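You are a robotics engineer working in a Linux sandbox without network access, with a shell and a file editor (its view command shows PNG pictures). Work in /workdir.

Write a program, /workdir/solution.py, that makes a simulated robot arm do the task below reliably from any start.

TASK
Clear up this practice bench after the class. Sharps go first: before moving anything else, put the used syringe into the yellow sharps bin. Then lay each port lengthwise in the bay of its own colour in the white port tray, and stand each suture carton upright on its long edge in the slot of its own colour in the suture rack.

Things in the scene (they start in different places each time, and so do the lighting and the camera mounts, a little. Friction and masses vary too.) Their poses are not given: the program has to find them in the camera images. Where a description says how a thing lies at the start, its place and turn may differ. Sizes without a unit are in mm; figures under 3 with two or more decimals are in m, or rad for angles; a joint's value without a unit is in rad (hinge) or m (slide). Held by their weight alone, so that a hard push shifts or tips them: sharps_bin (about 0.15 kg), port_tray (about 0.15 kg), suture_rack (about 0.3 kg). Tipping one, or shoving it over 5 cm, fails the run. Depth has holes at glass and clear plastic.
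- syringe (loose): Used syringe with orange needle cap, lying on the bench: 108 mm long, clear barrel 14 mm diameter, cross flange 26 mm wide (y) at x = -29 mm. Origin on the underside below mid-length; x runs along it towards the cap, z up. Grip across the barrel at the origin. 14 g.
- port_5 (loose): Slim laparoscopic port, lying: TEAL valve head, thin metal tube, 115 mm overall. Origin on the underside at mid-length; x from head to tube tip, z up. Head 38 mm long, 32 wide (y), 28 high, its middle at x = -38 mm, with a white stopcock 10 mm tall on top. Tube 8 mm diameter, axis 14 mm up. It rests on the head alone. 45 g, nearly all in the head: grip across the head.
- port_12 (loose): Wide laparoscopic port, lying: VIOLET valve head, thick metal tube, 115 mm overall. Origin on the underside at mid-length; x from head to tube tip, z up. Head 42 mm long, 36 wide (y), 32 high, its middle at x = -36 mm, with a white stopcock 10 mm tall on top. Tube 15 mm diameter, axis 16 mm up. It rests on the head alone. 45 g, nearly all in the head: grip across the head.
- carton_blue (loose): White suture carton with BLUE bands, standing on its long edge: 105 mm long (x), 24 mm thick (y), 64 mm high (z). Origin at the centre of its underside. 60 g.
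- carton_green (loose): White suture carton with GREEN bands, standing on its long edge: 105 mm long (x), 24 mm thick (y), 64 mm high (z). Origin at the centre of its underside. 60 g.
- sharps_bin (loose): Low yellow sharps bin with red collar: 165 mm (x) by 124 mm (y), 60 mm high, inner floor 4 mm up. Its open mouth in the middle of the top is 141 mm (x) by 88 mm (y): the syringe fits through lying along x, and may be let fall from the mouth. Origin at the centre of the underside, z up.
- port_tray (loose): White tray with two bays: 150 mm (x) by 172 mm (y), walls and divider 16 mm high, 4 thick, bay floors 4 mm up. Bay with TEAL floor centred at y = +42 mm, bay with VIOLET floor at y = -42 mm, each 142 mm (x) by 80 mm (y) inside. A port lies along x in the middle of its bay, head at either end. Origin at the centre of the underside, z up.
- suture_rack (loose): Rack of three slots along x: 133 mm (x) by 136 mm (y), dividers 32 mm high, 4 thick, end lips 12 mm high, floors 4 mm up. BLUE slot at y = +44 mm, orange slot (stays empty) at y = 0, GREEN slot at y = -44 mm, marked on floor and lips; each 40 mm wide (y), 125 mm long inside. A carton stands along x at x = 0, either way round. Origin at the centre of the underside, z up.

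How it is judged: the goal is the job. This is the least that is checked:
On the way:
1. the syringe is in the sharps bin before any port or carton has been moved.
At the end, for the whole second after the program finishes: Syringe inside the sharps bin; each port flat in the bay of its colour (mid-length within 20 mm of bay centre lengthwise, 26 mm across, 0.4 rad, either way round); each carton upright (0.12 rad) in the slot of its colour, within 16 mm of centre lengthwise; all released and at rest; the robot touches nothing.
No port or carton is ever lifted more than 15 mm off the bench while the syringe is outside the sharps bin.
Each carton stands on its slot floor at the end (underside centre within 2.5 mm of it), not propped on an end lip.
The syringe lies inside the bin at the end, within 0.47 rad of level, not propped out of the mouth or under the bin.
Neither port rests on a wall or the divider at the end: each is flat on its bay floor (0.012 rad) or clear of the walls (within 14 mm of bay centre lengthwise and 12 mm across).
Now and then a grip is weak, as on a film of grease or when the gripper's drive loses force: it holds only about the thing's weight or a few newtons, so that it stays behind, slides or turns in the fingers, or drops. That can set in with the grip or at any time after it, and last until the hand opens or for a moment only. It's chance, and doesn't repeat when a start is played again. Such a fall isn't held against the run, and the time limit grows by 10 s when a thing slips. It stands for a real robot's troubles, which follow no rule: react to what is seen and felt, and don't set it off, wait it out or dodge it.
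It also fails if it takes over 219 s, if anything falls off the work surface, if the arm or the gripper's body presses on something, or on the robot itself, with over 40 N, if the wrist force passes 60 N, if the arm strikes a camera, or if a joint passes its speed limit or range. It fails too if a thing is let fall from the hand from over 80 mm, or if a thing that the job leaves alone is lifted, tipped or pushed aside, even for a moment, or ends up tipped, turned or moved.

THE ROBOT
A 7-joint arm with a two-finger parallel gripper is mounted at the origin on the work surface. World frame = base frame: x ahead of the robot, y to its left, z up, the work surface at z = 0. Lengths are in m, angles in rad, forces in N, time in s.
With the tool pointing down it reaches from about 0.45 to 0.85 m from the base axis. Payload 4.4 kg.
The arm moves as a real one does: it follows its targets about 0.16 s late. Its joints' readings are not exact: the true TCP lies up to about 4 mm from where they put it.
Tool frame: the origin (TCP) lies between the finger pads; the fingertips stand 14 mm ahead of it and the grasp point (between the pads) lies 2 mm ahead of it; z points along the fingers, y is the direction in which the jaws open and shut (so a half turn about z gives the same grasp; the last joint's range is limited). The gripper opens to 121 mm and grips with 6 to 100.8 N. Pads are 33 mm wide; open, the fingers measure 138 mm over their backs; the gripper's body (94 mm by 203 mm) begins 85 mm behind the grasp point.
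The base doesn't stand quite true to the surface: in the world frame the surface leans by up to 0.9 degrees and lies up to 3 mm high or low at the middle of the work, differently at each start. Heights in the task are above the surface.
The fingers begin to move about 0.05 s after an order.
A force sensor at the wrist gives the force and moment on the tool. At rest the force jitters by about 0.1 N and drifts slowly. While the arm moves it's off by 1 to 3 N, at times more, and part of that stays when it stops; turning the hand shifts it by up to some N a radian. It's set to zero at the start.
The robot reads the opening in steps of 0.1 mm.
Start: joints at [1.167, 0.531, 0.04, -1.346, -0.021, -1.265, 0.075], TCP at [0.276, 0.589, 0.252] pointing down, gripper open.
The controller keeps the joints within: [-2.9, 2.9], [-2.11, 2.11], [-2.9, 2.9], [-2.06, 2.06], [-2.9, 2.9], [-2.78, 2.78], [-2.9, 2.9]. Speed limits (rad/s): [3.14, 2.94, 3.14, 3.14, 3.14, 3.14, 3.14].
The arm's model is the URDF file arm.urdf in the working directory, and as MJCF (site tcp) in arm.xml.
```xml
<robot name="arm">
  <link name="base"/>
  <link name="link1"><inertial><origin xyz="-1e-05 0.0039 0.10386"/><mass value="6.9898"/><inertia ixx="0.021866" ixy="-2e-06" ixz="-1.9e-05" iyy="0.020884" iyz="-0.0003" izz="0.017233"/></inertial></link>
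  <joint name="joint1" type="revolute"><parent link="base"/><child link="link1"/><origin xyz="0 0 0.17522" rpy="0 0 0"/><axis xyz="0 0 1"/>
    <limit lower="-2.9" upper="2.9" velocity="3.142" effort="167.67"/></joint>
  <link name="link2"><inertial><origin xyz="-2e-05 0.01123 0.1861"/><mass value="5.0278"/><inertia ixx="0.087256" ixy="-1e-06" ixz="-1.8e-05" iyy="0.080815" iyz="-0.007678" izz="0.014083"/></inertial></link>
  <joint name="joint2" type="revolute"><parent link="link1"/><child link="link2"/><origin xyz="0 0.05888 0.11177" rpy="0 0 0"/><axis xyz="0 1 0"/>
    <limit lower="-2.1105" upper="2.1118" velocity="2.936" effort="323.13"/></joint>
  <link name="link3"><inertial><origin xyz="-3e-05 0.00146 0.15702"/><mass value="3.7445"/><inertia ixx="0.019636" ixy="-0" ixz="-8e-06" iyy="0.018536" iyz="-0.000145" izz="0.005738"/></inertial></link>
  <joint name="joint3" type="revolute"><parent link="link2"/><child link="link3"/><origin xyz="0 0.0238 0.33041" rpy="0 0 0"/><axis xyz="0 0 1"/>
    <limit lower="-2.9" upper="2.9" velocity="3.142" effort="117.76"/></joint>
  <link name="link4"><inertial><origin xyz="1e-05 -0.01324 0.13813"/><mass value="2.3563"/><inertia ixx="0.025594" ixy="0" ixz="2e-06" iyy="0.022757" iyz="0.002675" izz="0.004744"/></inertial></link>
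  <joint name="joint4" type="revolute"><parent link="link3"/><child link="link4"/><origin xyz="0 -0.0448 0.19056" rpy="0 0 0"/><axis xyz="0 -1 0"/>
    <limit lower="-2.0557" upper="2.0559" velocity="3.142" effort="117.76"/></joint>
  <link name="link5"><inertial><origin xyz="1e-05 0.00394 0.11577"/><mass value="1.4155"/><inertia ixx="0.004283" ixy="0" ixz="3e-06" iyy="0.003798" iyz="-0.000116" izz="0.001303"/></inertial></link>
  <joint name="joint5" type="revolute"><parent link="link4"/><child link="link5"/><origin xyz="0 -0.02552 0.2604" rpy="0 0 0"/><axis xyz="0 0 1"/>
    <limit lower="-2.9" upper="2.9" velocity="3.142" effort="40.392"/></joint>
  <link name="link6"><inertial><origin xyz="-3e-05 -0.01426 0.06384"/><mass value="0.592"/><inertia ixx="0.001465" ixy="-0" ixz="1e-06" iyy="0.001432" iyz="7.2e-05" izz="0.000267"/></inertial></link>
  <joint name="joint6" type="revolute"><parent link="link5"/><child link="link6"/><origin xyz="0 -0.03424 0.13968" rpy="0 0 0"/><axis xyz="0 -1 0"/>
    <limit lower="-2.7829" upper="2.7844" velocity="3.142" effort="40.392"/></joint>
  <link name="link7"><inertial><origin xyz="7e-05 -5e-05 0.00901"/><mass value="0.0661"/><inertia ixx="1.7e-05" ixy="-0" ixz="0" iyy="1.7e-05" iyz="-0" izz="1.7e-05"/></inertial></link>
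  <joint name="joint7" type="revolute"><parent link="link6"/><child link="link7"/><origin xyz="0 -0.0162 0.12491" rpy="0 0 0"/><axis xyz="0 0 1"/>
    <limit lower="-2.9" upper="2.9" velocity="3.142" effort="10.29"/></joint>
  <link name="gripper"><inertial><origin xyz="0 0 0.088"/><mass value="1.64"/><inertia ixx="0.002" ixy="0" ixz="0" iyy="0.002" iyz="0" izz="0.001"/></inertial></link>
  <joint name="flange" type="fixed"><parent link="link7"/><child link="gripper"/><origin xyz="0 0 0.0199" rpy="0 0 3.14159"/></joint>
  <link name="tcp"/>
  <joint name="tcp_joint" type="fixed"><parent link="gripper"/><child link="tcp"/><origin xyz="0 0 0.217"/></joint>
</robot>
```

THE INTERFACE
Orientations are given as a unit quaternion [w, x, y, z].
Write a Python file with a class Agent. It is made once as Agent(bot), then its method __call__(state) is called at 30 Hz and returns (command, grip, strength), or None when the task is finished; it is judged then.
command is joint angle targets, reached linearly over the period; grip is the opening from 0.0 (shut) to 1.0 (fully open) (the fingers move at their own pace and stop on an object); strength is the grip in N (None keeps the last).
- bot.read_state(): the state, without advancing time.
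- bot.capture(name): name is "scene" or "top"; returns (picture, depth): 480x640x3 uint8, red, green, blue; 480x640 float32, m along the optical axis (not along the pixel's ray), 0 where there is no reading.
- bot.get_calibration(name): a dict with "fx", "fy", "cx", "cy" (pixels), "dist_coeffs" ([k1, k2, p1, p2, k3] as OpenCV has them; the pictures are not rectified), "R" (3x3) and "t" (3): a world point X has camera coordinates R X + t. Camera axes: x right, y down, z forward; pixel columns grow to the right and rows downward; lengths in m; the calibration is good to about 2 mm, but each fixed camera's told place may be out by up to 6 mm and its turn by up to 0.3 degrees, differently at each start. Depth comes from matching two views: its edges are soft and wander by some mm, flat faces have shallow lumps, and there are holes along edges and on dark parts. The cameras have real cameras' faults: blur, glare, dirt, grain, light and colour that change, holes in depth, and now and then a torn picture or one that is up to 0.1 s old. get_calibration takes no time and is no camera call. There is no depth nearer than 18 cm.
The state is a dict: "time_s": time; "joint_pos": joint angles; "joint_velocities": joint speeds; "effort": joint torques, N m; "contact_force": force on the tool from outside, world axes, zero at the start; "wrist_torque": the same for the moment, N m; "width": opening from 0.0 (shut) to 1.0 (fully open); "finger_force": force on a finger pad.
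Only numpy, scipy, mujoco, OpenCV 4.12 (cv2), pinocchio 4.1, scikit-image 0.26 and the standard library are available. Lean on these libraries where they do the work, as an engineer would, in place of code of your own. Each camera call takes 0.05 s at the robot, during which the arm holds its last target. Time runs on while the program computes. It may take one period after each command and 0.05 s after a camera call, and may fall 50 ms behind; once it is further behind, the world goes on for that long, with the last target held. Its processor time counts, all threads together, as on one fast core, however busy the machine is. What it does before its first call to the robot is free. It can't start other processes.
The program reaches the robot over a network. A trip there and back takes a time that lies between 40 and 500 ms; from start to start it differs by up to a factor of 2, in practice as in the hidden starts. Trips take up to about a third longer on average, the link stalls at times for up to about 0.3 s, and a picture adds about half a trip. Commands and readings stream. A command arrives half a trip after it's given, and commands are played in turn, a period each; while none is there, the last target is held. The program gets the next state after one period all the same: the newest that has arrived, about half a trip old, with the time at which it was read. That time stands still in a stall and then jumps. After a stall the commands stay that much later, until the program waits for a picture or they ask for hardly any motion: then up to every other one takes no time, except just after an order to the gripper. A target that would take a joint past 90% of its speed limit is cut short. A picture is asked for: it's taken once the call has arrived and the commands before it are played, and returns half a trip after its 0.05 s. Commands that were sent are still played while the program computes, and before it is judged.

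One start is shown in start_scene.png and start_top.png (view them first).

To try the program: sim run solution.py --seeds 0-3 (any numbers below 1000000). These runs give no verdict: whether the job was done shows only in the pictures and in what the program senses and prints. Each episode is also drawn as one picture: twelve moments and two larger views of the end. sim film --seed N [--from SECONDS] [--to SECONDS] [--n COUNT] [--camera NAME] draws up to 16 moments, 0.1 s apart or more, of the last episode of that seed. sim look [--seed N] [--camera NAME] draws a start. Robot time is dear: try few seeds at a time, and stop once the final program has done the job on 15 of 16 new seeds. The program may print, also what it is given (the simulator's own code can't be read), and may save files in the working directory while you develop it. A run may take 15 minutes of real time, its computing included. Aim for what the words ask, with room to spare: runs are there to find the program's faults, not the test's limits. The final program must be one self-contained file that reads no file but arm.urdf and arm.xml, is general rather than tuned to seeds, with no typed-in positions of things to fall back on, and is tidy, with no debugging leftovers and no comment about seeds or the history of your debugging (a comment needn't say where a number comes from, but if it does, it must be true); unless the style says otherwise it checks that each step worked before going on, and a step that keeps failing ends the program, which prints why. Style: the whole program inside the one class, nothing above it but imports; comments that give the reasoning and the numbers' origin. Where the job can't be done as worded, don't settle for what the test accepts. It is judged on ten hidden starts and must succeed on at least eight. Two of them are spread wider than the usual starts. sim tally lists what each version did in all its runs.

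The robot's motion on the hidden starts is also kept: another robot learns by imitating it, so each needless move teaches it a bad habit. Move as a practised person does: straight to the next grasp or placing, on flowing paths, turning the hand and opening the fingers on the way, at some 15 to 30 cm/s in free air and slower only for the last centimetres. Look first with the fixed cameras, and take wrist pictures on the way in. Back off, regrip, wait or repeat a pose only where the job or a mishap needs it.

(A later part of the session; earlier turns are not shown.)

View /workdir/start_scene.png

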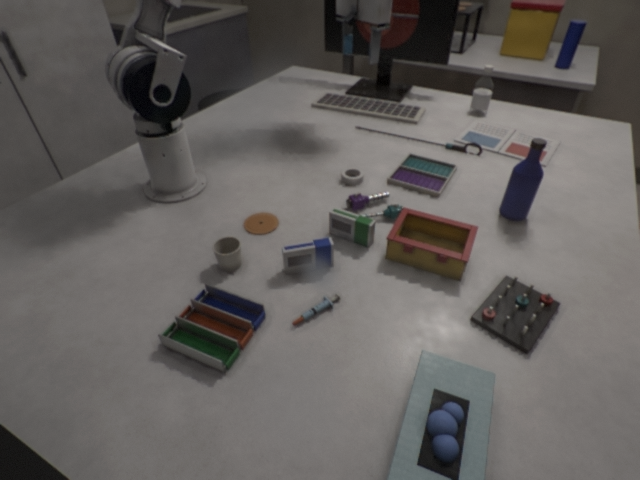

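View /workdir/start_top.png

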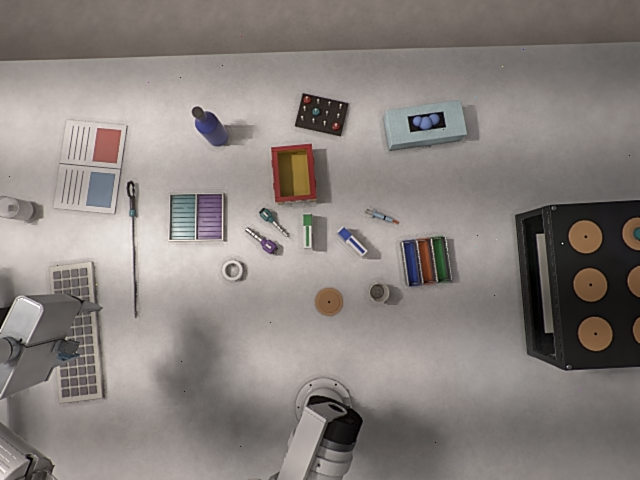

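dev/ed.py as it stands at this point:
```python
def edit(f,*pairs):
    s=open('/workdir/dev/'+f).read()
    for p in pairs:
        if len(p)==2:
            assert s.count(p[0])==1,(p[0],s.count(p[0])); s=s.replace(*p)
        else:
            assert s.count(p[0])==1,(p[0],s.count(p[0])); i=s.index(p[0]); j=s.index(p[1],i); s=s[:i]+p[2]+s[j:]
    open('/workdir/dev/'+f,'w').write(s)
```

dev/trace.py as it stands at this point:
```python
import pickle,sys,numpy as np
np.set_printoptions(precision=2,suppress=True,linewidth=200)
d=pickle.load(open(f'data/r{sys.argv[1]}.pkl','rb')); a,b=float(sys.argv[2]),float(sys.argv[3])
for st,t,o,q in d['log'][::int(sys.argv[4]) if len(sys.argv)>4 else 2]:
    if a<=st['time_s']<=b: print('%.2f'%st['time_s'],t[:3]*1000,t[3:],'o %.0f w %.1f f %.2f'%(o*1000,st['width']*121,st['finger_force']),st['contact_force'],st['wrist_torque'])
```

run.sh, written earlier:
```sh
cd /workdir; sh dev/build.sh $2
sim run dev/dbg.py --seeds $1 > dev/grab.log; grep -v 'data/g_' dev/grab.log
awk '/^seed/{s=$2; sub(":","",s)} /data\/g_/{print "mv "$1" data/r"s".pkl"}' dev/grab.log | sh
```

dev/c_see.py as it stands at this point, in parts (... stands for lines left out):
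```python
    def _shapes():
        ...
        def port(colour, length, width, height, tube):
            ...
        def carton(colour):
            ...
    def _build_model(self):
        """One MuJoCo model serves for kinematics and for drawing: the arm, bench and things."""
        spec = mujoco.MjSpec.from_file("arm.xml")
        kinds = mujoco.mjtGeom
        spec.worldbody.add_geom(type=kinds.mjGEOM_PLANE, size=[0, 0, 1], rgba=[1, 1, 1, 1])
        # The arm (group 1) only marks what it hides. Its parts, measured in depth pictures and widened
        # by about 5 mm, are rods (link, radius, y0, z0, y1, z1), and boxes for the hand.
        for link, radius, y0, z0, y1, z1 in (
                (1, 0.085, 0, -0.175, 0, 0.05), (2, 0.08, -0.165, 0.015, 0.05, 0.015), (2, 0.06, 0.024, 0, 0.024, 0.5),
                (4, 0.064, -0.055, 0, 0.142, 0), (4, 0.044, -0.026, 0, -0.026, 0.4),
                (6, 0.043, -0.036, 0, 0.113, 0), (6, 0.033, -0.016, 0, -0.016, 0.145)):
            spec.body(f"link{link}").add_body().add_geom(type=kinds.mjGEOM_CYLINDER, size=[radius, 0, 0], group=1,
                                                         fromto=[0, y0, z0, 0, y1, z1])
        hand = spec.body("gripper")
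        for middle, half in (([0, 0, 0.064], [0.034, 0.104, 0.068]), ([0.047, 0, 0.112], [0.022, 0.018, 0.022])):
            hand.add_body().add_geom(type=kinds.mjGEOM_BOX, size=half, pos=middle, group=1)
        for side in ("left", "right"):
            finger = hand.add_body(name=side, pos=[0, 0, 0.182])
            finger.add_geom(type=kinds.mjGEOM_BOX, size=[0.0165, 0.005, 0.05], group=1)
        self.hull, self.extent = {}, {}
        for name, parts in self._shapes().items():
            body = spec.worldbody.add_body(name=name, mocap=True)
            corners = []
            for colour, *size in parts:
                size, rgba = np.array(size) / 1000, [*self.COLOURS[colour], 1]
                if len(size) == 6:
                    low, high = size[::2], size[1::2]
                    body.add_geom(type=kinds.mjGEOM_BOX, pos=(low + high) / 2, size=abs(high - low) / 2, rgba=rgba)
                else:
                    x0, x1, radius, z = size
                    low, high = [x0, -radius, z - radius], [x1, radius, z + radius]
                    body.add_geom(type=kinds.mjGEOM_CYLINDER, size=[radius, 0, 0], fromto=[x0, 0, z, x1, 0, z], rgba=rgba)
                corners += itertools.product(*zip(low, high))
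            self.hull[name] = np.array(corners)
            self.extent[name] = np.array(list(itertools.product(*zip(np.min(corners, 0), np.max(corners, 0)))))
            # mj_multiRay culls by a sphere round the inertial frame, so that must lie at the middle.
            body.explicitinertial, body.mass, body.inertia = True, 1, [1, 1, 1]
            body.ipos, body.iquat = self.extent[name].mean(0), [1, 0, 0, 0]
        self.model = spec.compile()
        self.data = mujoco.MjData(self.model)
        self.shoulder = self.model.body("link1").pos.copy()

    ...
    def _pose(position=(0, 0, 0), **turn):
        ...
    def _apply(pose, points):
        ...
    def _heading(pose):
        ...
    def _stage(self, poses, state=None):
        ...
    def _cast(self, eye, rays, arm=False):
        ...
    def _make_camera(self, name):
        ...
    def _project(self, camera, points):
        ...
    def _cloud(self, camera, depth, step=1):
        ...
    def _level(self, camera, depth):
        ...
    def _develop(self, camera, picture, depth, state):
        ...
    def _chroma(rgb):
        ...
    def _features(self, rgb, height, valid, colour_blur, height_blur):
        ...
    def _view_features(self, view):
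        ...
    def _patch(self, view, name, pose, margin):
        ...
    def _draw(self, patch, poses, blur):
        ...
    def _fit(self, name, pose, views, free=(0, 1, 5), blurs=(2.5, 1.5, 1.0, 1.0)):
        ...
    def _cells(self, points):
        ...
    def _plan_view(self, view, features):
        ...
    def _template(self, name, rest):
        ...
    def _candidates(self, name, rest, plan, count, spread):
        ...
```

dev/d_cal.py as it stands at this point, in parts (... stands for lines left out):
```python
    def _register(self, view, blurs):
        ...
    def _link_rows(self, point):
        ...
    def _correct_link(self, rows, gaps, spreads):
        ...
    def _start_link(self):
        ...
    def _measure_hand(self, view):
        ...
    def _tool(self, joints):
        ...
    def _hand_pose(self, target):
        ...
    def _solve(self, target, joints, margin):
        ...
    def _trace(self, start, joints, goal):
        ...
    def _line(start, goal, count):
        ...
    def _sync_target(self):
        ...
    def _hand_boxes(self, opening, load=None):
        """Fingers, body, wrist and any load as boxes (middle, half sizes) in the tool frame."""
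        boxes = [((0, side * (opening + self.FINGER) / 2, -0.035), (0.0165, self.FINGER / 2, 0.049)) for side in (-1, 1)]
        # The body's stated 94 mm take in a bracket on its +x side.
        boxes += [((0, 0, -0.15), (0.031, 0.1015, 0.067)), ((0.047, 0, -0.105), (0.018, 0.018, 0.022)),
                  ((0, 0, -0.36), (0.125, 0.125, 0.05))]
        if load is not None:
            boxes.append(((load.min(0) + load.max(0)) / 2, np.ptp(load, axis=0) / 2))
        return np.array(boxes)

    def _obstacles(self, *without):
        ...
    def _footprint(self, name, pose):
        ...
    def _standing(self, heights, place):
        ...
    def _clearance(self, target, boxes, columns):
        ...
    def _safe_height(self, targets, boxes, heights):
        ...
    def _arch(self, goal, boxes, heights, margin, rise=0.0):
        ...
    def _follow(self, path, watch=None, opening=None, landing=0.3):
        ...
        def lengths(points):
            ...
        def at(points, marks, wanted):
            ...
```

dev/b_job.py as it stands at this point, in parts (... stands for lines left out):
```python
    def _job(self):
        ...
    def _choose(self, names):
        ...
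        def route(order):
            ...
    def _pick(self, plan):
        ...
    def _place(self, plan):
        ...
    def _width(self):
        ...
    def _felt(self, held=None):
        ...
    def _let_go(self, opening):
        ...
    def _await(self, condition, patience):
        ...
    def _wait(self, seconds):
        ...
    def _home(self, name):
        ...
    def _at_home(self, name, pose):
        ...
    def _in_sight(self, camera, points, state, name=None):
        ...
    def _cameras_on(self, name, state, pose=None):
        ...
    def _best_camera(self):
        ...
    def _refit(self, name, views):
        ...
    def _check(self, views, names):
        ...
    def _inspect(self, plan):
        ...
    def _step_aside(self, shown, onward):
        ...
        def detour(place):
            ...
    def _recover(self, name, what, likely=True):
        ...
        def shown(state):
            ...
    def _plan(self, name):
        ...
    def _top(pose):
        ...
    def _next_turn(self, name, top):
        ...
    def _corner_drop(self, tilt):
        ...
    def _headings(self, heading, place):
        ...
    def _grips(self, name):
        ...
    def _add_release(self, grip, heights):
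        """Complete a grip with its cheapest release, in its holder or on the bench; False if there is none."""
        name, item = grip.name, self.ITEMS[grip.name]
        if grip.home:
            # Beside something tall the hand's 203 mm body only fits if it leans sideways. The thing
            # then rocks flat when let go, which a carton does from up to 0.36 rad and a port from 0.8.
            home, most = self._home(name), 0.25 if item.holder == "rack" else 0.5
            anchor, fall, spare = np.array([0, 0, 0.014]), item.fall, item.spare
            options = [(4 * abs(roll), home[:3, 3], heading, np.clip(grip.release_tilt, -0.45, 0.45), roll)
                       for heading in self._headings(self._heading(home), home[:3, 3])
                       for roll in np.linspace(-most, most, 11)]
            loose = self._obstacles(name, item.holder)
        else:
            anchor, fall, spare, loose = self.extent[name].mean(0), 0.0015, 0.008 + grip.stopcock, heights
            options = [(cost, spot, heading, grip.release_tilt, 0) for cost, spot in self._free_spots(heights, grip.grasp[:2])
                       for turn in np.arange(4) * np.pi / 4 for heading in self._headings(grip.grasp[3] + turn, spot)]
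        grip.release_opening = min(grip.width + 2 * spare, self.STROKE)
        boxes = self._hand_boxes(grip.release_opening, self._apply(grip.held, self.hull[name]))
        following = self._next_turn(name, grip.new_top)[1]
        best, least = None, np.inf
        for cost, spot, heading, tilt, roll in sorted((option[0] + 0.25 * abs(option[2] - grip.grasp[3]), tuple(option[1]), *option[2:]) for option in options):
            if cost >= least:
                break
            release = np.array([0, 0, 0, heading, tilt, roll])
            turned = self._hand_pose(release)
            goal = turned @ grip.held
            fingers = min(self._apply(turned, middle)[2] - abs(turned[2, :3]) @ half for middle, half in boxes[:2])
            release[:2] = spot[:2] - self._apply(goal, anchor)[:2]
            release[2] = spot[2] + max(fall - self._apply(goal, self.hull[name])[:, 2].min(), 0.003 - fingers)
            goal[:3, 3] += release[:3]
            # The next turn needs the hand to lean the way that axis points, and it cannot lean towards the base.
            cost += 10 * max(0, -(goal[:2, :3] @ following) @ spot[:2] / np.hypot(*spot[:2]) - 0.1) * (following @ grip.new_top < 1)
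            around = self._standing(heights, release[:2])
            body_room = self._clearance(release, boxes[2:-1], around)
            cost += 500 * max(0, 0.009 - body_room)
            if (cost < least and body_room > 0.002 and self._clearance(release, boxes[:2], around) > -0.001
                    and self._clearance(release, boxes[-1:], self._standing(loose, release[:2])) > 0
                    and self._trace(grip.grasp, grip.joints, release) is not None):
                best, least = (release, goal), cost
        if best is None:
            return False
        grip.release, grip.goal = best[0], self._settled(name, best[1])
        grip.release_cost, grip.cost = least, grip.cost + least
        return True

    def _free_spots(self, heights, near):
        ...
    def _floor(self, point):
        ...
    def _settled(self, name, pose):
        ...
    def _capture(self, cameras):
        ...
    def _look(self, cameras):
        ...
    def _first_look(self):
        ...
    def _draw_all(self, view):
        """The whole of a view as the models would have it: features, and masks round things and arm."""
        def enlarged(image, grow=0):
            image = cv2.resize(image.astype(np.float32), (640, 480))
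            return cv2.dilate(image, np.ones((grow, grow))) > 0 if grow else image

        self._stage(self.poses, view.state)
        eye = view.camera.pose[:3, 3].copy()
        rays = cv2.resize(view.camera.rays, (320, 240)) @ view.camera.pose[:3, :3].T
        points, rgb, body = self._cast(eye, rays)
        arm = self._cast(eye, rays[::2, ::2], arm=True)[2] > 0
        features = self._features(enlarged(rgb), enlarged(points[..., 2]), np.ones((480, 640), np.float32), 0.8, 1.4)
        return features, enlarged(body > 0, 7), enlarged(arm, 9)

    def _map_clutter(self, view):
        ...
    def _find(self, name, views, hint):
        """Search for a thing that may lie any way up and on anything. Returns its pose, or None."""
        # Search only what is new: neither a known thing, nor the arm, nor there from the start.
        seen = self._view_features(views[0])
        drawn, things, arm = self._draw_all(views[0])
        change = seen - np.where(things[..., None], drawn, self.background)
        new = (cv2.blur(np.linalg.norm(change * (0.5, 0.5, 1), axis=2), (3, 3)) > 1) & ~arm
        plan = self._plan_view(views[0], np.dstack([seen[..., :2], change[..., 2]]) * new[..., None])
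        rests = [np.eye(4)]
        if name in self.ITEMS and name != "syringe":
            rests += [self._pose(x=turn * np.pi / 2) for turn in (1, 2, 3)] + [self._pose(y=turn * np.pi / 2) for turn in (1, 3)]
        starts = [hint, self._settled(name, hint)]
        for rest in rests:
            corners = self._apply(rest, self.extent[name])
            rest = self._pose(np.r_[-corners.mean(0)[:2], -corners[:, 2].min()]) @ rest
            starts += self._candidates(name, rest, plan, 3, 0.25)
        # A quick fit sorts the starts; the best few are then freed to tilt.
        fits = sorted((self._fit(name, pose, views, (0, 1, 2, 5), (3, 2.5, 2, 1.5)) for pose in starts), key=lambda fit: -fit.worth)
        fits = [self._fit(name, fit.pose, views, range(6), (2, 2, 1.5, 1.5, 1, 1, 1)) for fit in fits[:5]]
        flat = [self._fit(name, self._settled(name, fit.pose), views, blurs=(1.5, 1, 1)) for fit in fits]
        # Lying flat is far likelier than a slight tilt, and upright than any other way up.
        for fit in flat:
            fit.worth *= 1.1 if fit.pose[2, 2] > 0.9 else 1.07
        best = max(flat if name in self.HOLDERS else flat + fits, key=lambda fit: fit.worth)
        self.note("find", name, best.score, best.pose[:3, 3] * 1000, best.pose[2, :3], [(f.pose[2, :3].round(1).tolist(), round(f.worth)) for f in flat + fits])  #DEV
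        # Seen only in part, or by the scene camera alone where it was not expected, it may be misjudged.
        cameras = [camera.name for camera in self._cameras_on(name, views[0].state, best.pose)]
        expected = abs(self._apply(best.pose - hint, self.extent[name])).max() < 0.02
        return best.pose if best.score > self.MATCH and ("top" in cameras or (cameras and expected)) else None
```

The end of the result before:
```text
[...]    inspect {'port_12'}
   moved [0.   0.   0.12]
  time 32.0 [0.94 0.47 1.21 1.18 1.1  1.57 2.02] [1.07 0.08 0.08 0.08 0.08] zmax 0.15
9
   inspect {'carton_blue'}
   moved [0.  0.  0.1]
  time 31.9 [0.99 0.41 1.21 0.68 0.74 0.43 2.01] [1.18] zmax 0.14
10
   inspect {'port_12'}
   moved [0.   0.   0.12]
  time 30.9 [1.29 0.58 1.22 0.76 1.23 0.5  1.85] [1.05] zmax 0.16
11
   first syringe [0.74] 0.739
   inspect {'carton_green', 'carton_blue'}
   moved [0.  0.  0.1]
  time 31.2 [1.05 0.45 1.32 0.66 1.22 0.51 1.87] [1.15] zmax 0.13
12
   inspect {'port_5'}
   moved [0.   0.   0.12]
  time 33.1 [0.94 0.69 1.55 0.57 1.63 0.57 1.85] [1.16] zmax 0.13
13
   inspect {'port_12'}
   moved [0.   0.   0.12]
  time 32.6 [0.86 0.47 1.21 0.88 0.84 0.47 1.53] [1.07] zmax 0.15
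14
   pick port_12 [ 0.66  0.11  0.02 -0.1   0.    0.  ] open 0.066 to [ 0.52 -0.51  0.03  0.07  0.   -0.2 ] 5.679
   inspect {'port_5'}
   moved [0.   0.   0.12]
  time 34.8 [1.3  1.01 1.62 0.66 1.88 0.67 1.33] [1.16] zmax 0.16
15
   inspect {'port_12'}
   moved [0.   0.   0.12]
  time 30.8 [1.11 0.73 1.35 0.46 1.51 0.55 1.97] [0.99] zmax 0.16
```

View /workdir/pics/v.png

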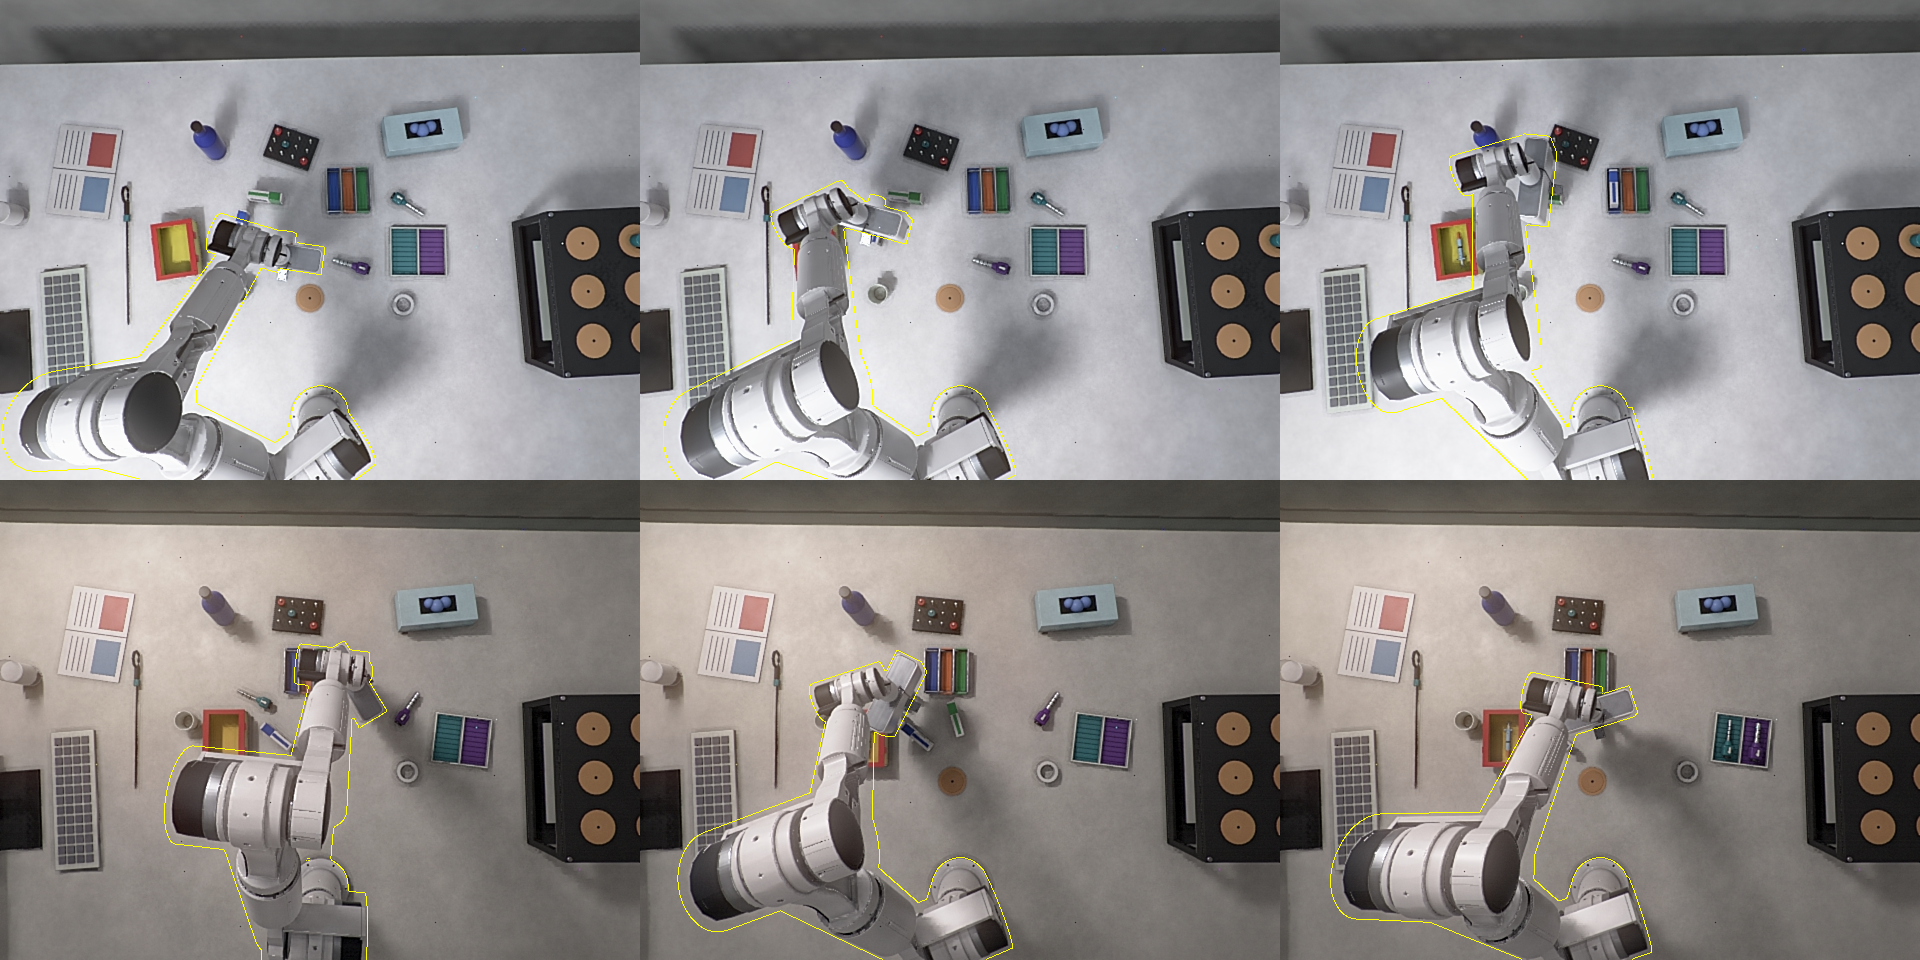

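```bash
cd /workdir; python - <<'E'
import sys; sys.path.insert(0,'dev'); from ed import edit
edit('c_see.py',("[0.047, 0, 0.112]","[-0.047, 0, 0.112]"))
edit('d_cal.py',("((0.047, 0, -0.105)","((-0.047, 0, -0.105)"),("bracket on its +x side","bracket on its -x side"))
edit('b_job.py',("enlarged(arm, 9)","enlarged(arm, 15)"))
E
sed -i 's/^sim run dev.dbg.py --seeds $1 > dev.grab.log; grep -v .data.g_. dev.grab.log/sim run dev\/dbg.py --seeds $1 > dev\/grab.log; grep -v "data\/g_" dev\/grab.log | cut -c1-330/' dev/run.sh; sh dev/run.sh 8,14,4,9
```

```text
seed 8: ran (41.33 s, 1.73 s of it while the program computed)
  peaks (forces smoothed over 0.04 s; joint_speed as a share of its limit): {'wrist_N': 13.87, 'joint_speed': 0.61}
  printed:
    2.2 pick syringe [0.51 0.01 0.02 1.09 0.   0.  ] open 0.044 to [ 0.68 -0.    0.04  0.08  0.    0.  ] 3.005
    8.0 grip 13.741 11.998
    10.8 release syringe None 13.741 11.995 [-1.06  2.23 -0.38]
    11.0 pick carton_green [0.63 0.17 0.05 1.22 0.   0.  ] open 0.054 to [ 0.53  0.4   0.05 -0.08  0.    0.  ] 8.569
    14.1 check syringe 0.93 [-0.53 -2.93]
    14.7 grip 23.916 12.205
    17.6 release carton_green None 23.916 6.359 [-1.39  2.32 -0.61]
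    17.9 pick carton_blue [0.53 0.26 0.05 0.44 0.   0.  ] open 0.054 to [ 0.54  0.49  0.05 -0.08  0.    0.  ] 6.734
    20.5 grip 23.916 11.919
    23.3 release carton_blue None 23.916 11.999 [-0.98  2.75 -0.92]
    23.5 pick port_5 [ 0.49 -0.22  0.02  1.06  0.    0.  ] open 0.062 to [ 0.45 -0.43  0.03 -0.04  0.    0.  ] 5.737
    28.2 check carton_blue 0.975 [ 2.58 -3.01]
    28.2 check carton_green 0.988 [ 4.17 -1.73]
    28.2 grip 32.098 11.943
    30.9 release port_5 None 31.888 11.788 [-1.    2.22 -0.56]
    31.1 pick port_12 [ 0.4  -0.23  0.02  1.12  0.    0.  ] open 0.066 to [ 0.45 -0.51  0.03 -0.04  0.   -0.2 ] 3.334
    34.0 check port_5 0.93 [0.15 0.  ]
    34.1 grip 35.979 12.31
    37.2 release port_12 None 35.979 11.978 [-0.6   1.97 -0.4 ]
    39.8 check carton_blue 0.977 [ 2.87 -2.81]
    39.8 check carton_green 0.984 [ 3.97 -2.06]
    39.8 check port_12 0.939 [ 1.1 -2.1]
    39.8 check port_5 0.916 [ 0.6  -1.98]
    39.8 check syringe 0.901 [-0.   -2.79]
seed 14: ran (42.81 s, 1.55 s of it while the program computed)
  peaks (forces smoothed over 0.04 s; joint_speed as a share of its limit): {'wrist_N': 4.82, 'joint_speed': 0.52}
  printed:
    2.1 pick syringe [ 0.55 -0.3   0.02 -0.44  0.    0.  ] open 0.044 to [0.43 0.3  0.04 0.11 0.   0.  ] 5.825
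    8.6 grip 13.741 11.993
    12.6 release syringe None 13.741 11.992 [-0.27  0.09 -0.03]
    12.9 pick carton_green [ 0.53  0.01  0.05 -0.64  0.    0.  ] open 0.054 to [ 0.69 -0.13  0.05 -0.13  0.    0.  ] 9.117
    15.9 check syringe 0.945 [-0.07 -0.04]
    16.4 grip 23.916 11.982
    19.1 release carton_green None 23.916 11.982 [ 0.08  0.11 -1.2 ]
    19.3 pick carton_blue [0.49 0.14 0.05 0.02 0.   0.  ] open 0.054 to [ 0.7  -0.05  0.05 -0.13  0.    0.  ] 7.089
    22.5 check carton_green 0.979 [-1.02  2.01]
    22.6 grip 23.916 11.969
    25.6 release carton_blue None 23.916 11.972 [-0.02  0.35 -1.34]
    25.8 pick port_12 [ 0.66  0.11  0.02 -0.11  0.    0.  ] open 0.066 to [ 0.52 -0.51  0.03  0.07  0.   -0.2 ] 5.681
    28.4 check carton_blue 0.984 [-0.1   0.64]
    28.5 grip 36.084 11.955
    32.8 release port_12 None 36.084 11.957 [-0.59  0.49 -0.81]
    32.9 pick port_5 [ 0.36 -0.19  0.02 -0.05  0.    0.  ] open 0.062 to [ 0.44 -0.43  0.03  0.07  0.    0.  ] 2.102
    36.4 check port_12 0.96 [0.4 2.2]
    36.5 grip 31.993 11.963
    39.2 release port_5 None 31.888 12.0 [ 0.05  0.22 -0.66]
    41.3 check carton_blue 0.983 [0.66 0.64]
    41.3 check carton_green 0.985 [1.01 1.64]
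    41.3 check port_12 0.968 [0.03 0.81]
    41.3 check port_5 0.949 [-0.68  0.77]
    41.3 check syringe 0.937 [-0.01 -0.01]
seed 4: ran (42.06 s, 1.53 s of it while the program computed)
  peaks (forces smoothed over 0.04 s; joint_speed as a share of its limit): {'wrist_N': 5.05, 'joint_speed': 0.5}
  printed:
    2.1 pick syringe [0.62 0.1  0.02 1.43 0.   0.  ] open 0.044 to [ 0.7  -0.11  0.04 -0.13  0.    0.  ] 3.277
    7.4 grip 13.741 11.829
    10.4 release syringe None 13.741 11.994 [-0.02  1.79 -0.35]
    10.7 pick carton_green [ 0.43 -0.01  0.05 -0.77  0.    0.  ] open 0.054 to [ 0.52 -0.4   0.05 -0.01  0.    0.  ] 10.878
    13.7 check syringe 0.927 [-1.95  7.75]
    14.2 grip 24.021 11.913
    17.6 release carton_green None 24.021 11.914 [ 0.16  1.32 -0.52]
    17.8 pick port_12 [ 0.51 -0.07  0.02  0.87  0.    0.  ] open 0.066 to [ 0.5   0.41  0.03 -0.11  0.    0.  ] 8.606
    21.0 check carton_green 0.938 [-0.5  -1.02]
    21.1 grip 36.189 11.886
    24.7 release port_12 None 36.189 11.886 [ 0.11  2.24 -0.49]
    24.9 pick carton_blue [ 0.52  0.12  0.05 -0.1   0.    0.  ] open 0.054 to [ 0.52 -0.32  0.05 -0.01  0.    0.  ] 5.32
    27.8 check port_12 0.965 [ 3.35 -0.72]
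    28.0 grip 23.916 11.957
    31.4 release carton_blue None 23.916 11.958 [-0.2   1.47 -0.93]
    31.5 pick port_5 [ 0.54 -0.16  0.02  0.48  0.    0.  ] open 0.062 to [ 0.51  0.49  0.03 -0.11  0.    0.  ] 3.072
    34.3 check carton_blue 0.97 [-1.16 -0.28]
    34.3 grip 32.098 11.951
    38.5 release port_5 None 32.098 11.951 [ 0.04  2.06 -0.44]
    40.5 check carton_blue 0.975 [-1.3  -1.16]
    40.5 check carton_green 0.97 [-2.27 -0.93]
    40.5 check port_12 0.947 [ 2.6  -0.38]
    40.5 check port_5 0.917 [ 0.84 -1.99]
    40.5 check syringe 0.864 [-2.08  7.72]
seed 9: ran (41.6 s, 1.43 s of it while the program computed)
  peaks (forces smoothed over 0.04 s; joint_speed as a share of its limit): {'wrist_N': 6.0, 'joint_speed': 0.61}
  printed:
    2.3 pick syringe [ 0.54 -0.1   0.02  1.    0.    0.  ] open 0.044 to [ 0.6  -0.38  0.04  0.08  0.    0.  ] 3.774
    8.7 grip 13.636 11.999
    11.7 release syringe None 13.636 11.998 [-1.17 -1.27 -1.21]
    11.9 pick port_5 [ 0.48 -0.27  0.02  1.44  0.    0.  ] open 0.062 to [0.56 0.36 0.03 0.12 0.   0.  ] 7.998
    15.1 check syringe 0.968 [-1.2   1.38]
    15.7 grip 31.993 11.998
    19.8 release port_5 None 31.993 11.99 [-0.51 -0.4  -0.6 ]
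    20.0 pick carton_green [0.57 0.14 0.05 0.1  0.   0.  ] open 0.054 to [ 0.68 -0.03  0.05 -0.12  0.    0.  ] 4.724
    23.0 check port_5 0.921 [-2.53  1.26]
    23.1 grip 23.916 11.936
    25.7 release carton_green None 23.916 12.0 [-0.98 -1.42 -0.92]
    25.8 pick port_12 [ 0.49 -0.05  0.02  1.17  0.    0.  ] open 0.066 to [0.57 0.28 0.03 0.12 0.   0.  ] 3.763
    28.9 check carton_green 0.979 [-1.75 -2.13]
    29.0 grip 35.979 11.971
    32.0 release port_12 None 35.874 11.999 [-0.8  -0.97 -0.85]
    32.1 pick carton_blue [0.47 0.17 0.05 0.78 0.   0.  ] open 0.054 to [ 0.69  0.06  0.05 -0.12  0.    0.  ] 1.785
    34.9 check port_12 0.978 [ 2.43 -2.54]
    35.0 grip 23.916 11.977
    37.7 release carton_blue None 23.916 11.978 [-1.03 -1.23 -0.54]
    40.1 check carton_blue 0.98 [-0.42 -0.12]
    40.1 check carton_green 0.983 [-1.97 -1.26]
    40.1 check port_12 0.978 [ 0.87 -2.25]
    40.1 check port_5 0.96 [ 1.17 -1.58]
    40.1 check syringe 0.956 [-1.13  1.52]
seed 4 drawn, picture: /workdir/pics/film_26_4.png
seed 8 drawn, picture: /workdir/pics/film_26_8.png
seed 9 drawn, picture: /workdir/pics/film_26_9.png
seed 14 drawn, picture: /workdir/pics/film_26_14.png
4 run
```

```bash
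cd /workdir; cat > dev/peak.py <<'E'
import pickle,sys,numpy as np
np.set_printoptions(precision=2,suppress=True,linewidth=200)
for s in sys.argv[1:]:
    d=pickle.load(open(f'data/r{s}.pkl','rb')); F=np.array([np.linalg.norm(x[0]['contact_force']) for x in d['log']]); i=F.argmax()
    print(s,'peak',F[i].round(1),d['log'][i][0]['time_s'],d['log'][i][0]['contact_force'],d['log'][i][1])
E
python dev/peak.py 8 9; python dev/trace.py 8 14.4 18.2 4
```

View /workdir/pics/film_26_8.png

```text
8 peak 14.0 23.5917 [-4.02 -0.06 13.38] [ 0.54  0.49  0.06 -0.08  0.    0.  ]
9 peak 5.9 35.4417 [-0.88  0.79  5.78] [ 0.49  0.16  0.09  0.75  0.   -0.  ]
14.46 [629.83 165.29  48.98] [ 1.22 -0.    0.  ] o 0 w 52.1 f 0.00 [0.4  0.14 0.06] [ 0.   -0.01 -0.01]
14.60 [629.83 165.29  48.98] [ 1.22 -0.    0.  ] o 0 w 32.1 f 0.00 [0.39 0.08 0.25] [ 0.02 -0.01  0.01]
14.73 [629.83 165.29  50.05] [ 1.22 -0.    0.  ] o 22 w 23.9 f 11.98 [0.2  0.05 0.3 ] [ 0.01 -0.01  0.  ]
14.86 [629.83 165.29  59.23] [ 1.22 -0.    0.  ] o 22 w 23.9 f 11.98 [0.24 0.08 0.29] [0.   0.01 0.  ]
14.98 [628.91 167.46  80.51] [ 1.22 -0.    0.  ] o 22 w 23.9 f 11.98 [0.35 0.08 0.12] [ 0.01 -0.01  0.02]
15.12 [622.35 182.81 105.62] [ 1.19 -0.    0.  ] o 22 w 23.9 f 11.98 [0.18 0.1  0.14] [ 0.01 -0.01  0.01]
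15.26 [609.85 212.06 125.62] [ 1.08 -0.    0.  ] o 22 w 23.9 f 11.98 [ 0.51  0.16 -1.52] [ 0.01 -0.01  0.01]
15.39 [596.14 244.14 138.49] [ 0.88 -0.    0.  ] o 22 w 23.9 f 11.98 [-0.11  0.4  -2.31] [-0.02 -0.03 -0.01]
15.53 [584.45 271.53 145.24] [ 0.67 -0.    0.  ] o 22 w 23.9 f 6.39 [ 0.26 -0.63  1.13] [-0.12 -0.07  0.  ]
15.64 [574.16 295.59 148.52] [ 0.47 -0.    0.  ] o 22 w 23.9 f 6.36 [ 1.52 -0.41  1.25] [-0.12 -0.07  0.01]
15.79 [564.32 318.63 149.36] [ 0.29 -0.    0.  ] o 22 w 23.9 f 6.36 [ 0.47 -1.75 -0.9 ] [-0.03 -0.03 -0.  ]
15.93 [554.18 342.37 147.54] [ 0.13 -0.    0.  ] o 22 w 23.9 f 6.35 [ 0.24  0.18 -0.31] [ 0.04 -0.    0.01]
16.05 [544.44 365.16 142.38] [ 0.01 -0.    0.  ] o 22 w 23.9 f 6.35 [-0.97  1.21 -0.06] [ 0.04  0.02 -0.03]
16.19 [536.27 384.28 133.43] [-0.06 -0.    0.  ] o 22 w 23.9 f 6.35 [ 0.76  2.06 -1.57] [ 0.    0.01 -0.02]
16.31 [530.78 397.14 119.77] [-0.08 -0.    0.  ] o 22 w 23.9 f 6.35 [-1.14  1.37 -0.49] [-0.01 -0.03 -0.03]
16.46 [528.82 401.71 103.39] [-0.08 -0.    0.  ] o 22 w 23.9 f 6.36 [-1.1   4.1  -1.55] [-0.   -0.02 -0.04]
16.59 [528.71 401.98  88.67] [-0.08  0.    0.  ] o 22 w 23.9 f 6.36 [-1.62  0.8   0.69] [ 0.02  0.   -0.04]
16.73 [528.71 401.98  76.57] [-0.08  0.    0.  ] o 22 w 23.9 f 6.36 [-0.79  3.72  0.95] [ 0.05  0.02 -0.03]
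16.86 [528.71 401.98  67.14] [-0.08  0.    0.  ] o 22 w 23.9 f 6.36 [-0.95  3.46 -0.49] [ 0.08  0.01 -0.03]
17.00 [528.71 401.98  60.39] [-0.08  0.    0.  ] o 22 w 23.9 f 6.36 [-0.99  2.79  0.05] [ 0.04  0.   -0.03]
17.12 [528.71 401.98  56.51] [-0.08  0.    0.  ] o 22 w 23.9 f 6.36 [-0.64  3.74 -0.32] [-0.   -0.01 -0.03]
17.27 [528.71 401.98  54.92] [-0.08  0.    0.  ] o 22 w 23.9 f 6.36 [-0.77  2.58  0.28] [-0.01 -0.02 -0.03]
17.38 [528.71 401.98  54.7 ] [-0.08  0.    0.  ] o 22 w 23.9 f 6.36 [-0.64  2.9  -0.29] [-0.01 -0.03 -0.02]
17.52 [528.71 401.98  54.7 ] [-0.08  0.    0.  ] o 22 w 23.9 f 6.36 [-0.87  1.97 -0.79] [-0.01 -0.02 -0.03]
17.60 [528.71 401.98  54.7 ] [-0.08  0.    0.  ] o 52 w 23.9 f 6.36 [-1.39  2.32 -0.61] [-0.01 -0.03 -0.03]
17.86 [528.71 401.98  54.8 ] [-0.08  0.    0.  ] o 52 w 23.9 f 6.36 [-0.94  2.72 -0.77] [-0.01 -0.02 -0.02]
17.98 [528.71 401.98  58.84] [-0.08  0.    0.  ] o 52 w 24.5 f 0.00 [-0.81  2.54  0.01] [-0.01 -0.02 -0.02]
18.12 [528.71 401.98  74.28] [-0.08  0.    0.  ] o 52 w 43.1 f 0.00 [-0.96  2.42  0.  ] [-0.01 -0.03 -0.02]
```

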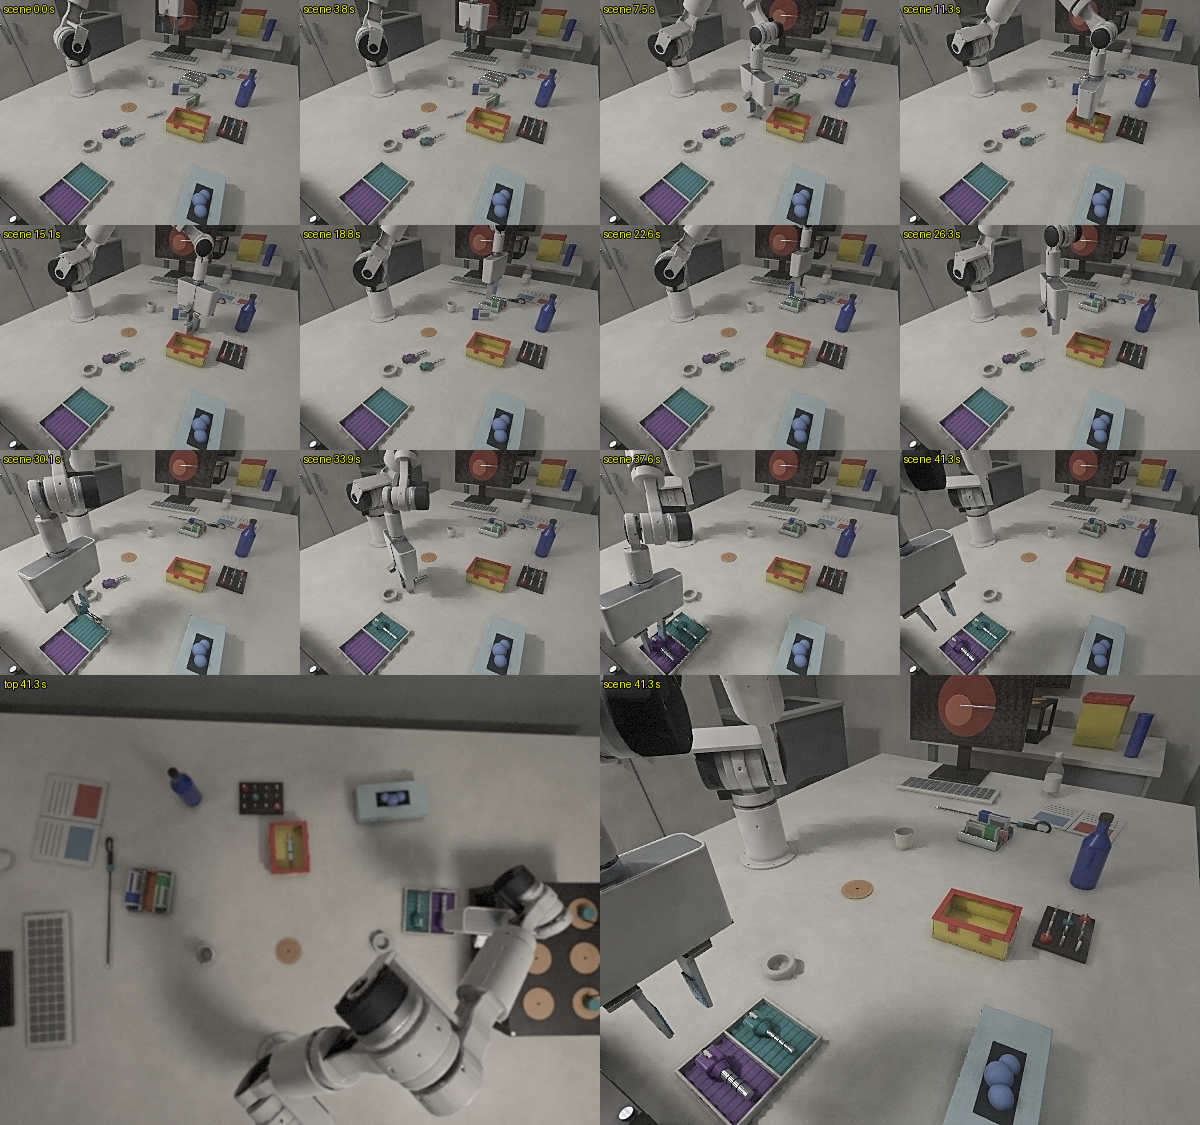

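```bash
cd /workdir; sed -i 's/fall=0.0015/fall=0.0025/' dev/a_head.py; sed -i 's/mean(0), 0.0015, 0.008/mean(0), 0.002, 0.008/' dev/b_job.py
cat > dev/drop.py <<'E'

_Dbg = Agent
class Agent(_Dbg):
    WHO=('syringe','port_5','port_12','carton_blue','carton_green')
    def __init__(s,bot):
        super().__init__(bot); s.dropped=set(); s.count=None; s.rng=np.random.default_rng()
    def _place(s,plan):
        if plan.name in s.WHO and plan.name not in s.dropped:
            s.dropped.add(plan.name); s.count=int(s.rng.uniform(8,62)); print('   ### drop',plan.name,s.count)
        yield from super()._place(plan)
    def __call__(s,st):
        r=super().__call__(st)
        if r is not None and s.count is not None:
            s.count-=1
            if s.count<0: r=(r[0],r[1]+.06,r[2])
            if s.count<-5: s.count=None
        return r
E
python - <<'E'
import sys; sys.path.insert(0,'dev'); from ed import edit
edit('b_job.py',("[(f.pose[2, :3].round(1).tolist(), round(f.worth)) for f in flat + fits]","' '.join('%s%s%d' % ('-+'[int(self._top(f.pose).sum() > 0)], 'xyz'[abs(f.pose[2, :3]).argmax()] + ':', f.worth) for f in flat + fits)"))
E
sh dev/run.sh 20-22 dev/drop.py
```

```text
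seed 20: ran (24.07 s, 2.48 s of it while the program computed)
  peaks (forces smoothed over 0.04 s; joint_speed as a share of its limit): {'wrist_N': 5.29, 'joint_speed': 0.46}
  printed:
    1.9 pick syringe [0.39 0.15 0.02 0.32 0.   0.  ] open 0.044 to [ 0.58 -0.02  0.04  0.01  0.    0.  ] 2.703
    6.8 grip 13.741 11.991
       ### drop syringe 46
    9.0 release syringe slipped out 11.853 0.0 [ 1.66 -0.47  0.08]
    syringe slipped out; looking for it
    12.0 find syringe 0.647 [ 838.87 -266.38   67.18] [-0.09 -0.82  0.57] +z:94 +z:69 +z:82 +z:0 +z:0 -y:1654 +z:1590 +z:243 +z:0 +z:0
    12.5 pick syringe [ 0.83 -0.27  0.08  0.06 -0.09  0.  ] open 0.022 to [ 0.58 -0.02  0.04  0.01  0.    0.  ] 6.137
    16.7 grip 0.524 0.0
    syringe was not gripped firmly; looking for it
    19.4 find syringe 0.719 [ 848.24 -336.97   71.37] [-0.16 -0.24  0.96] +z:81 +z:68 +z:77 +z:84 +z:86 -y:1359 +z:1884 +z:254 +z:259 +z:264
    22.2 find syringe 0.731 [ 845.06 -325.89   68.2 ] [-0.14 -0.43  0.89] +z:117 +z:103 +z:68 +z:90 +z:95 -y:1752 +z:2277 +z:261 +z:269 +z:269
    Giving up: there is no room or reach to move syringe
seed 21: ran (40.72 s, 4.53 s of it while the program computed)
  peaks (forces smoothed over 0.04 s; joint_speed as a share of its limit): {'wrist_N': 6.02, 'joint_speed': 0.46}
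  printed:
    /workdir/dev/dbg.py:1273: RuntimeWarning: invalid value encountered in divide
      colour = both[:2].sum(0) / np.sqrt(drawn[:2].sum(0) * (seen[:2].sum(0) + 0.03 * drawn[:2].sum(0)))
    2.1 pick syringe [ 0.52 -0.04  0.02 -0.84  0.    0.  ] open 0.044 to [ 0.45 -0.25  0.04 -0.13  0.    0.  ] 3.765
    8.1 grip 13.741 11.99
       ### drop syringe 15
    9.4 release syringe slipped out 11.853 0.0 [-1.09  0.28 -0.52]
    syringe slipped out; looking for it
    12.1 find syringe 0.938 [521.12 -56.88   0.2 ] [0. 0. 1.] +z:427 +z:0 +z:0 +z:388 +y:0 +z:0
    12.5 pick syringe [ 0.52 -0.05  0.02 -0.8   0.    0.  ] open 0.044 to [ 0.45 -0.25  0.04 -0.13  0.    0.  ] 2.095
    15.6 grip 13.741 12.002
    18.3 release syringe None 13.741 11.999 [-0.37 -0.74 -0.76]
    18.5 pick carton_green [0.44 0.08 0.05 0.14 0.   0.  ] open 0.054 to [0.51 0.43 0.06 0.06 0.   0.  ] 8.856
    21.9 check syringe 0.962 [ 0.58 -4.54]
    22.5 grip 23.916 11.982
       ### drop carton_green 57
    25.3 release carton_green slipped out 22.133 0.0 [ 0.75 -0.88 -0.65]
    carton_green slipped out; looking for it
    28.2 find carton_green 0.974 [508.29 477.19   4.2 ] [0. 0. 1.] +z:4163 -z:4003 +z:2707 +z:4113 -z:3946 +z:3812 -z:3795 +z:2593 +z:2523 -z:2592
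    31.7 find carton_green 0.972 [508.73 477.2    4.2 ] [-0. -0.  1.] +z:4057 -z:3875 +z:2651 +z:3956 -z:3770 +z:3325 -z:3238 +z:2374 +z:2779 -z:2800
    35.0 find carton_green 0.97 [507.73 476.89   4.2 ] [-0. -0.  1.] +z:4075 -z:3892 +z:2643 +z:3982 -z:3772 +z:3347 -z:3262 +z:2307 +z:2695 -z:2738
    38.5 find carton_green 0.972 [508.29 477.     4.2 ] [-0.  0.  1.] +z:3877 -z:3721 +z:2430 +z:3750 -z:3542 +z:3557 -z:3492 +z:2347 +z:2601 -z:2643
    Giving up: carton_green cannot be found
seed 22: ran (24.82 s, 3.39 s of it while the program computed)
  peaks (forces smoothed over 0.04 s; joint_speed as a share of its limit): {'wrist_N': 3.87, 'joint_speed': 0.37}
  printed:
    2.5 pick syringe [ 0.61 -0.27  0.02 -0.52  0.    0.  ] open 0.044 to [ 0.44 -0.42  0.04  0.05  0.    0.  ] 4.507
    9.5 grip 13.636 11.873
       ### drop syringe 37
    11.5 release syringe slipped out 11.853 0.0 [-0.65  0.31 -0.74]
    syringe slipped out; looking for it
    14.5 find syringe 0.957 [ 462.01 -421.29    6.56] [-0.16  0.11  0.98] +z:1908 +z:1444 +z:1212 +z:61 +z:0 +z:1969 -y:1459 +z:739 -y:169 +y:0
    17.7 find syringe 0.959 [ 462.08 -420.82    6.14] [-0.13  0.05  0.99] +z:1944 +z:1426 +z:1258 +z:0 +z:0 +z:1959 +z:1095 +z:830 +y:0 +z:0
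    21.0 find syringe 0.949 [ 461.78 -421.17    6.48] [-0.16  0.1   0.98] +z:1908 +z:1491 +z:1201 +z:73 +z:0 +z:1965 -y:1242 +z:779 +z:221 +y:0
    22.9 find syringe 0.963 [ 462.02 -421.78    6.63] [-0.14  0.16  0.98] +z:1997 +z:1348 +z:1331 +z:70 +z:0 +z:2009 -y:1178 +z:886 +z:210 +y:0
    Giving up: syringe cannot be found
seed 20 drawn, picture: /workdir/pics/film_29_20.png
seed 21 drawn, picture: /workdir/pics/film_29_21.png
seed 22 drawn, picture: /workdir/pics/film_29_22.png
3 run
```

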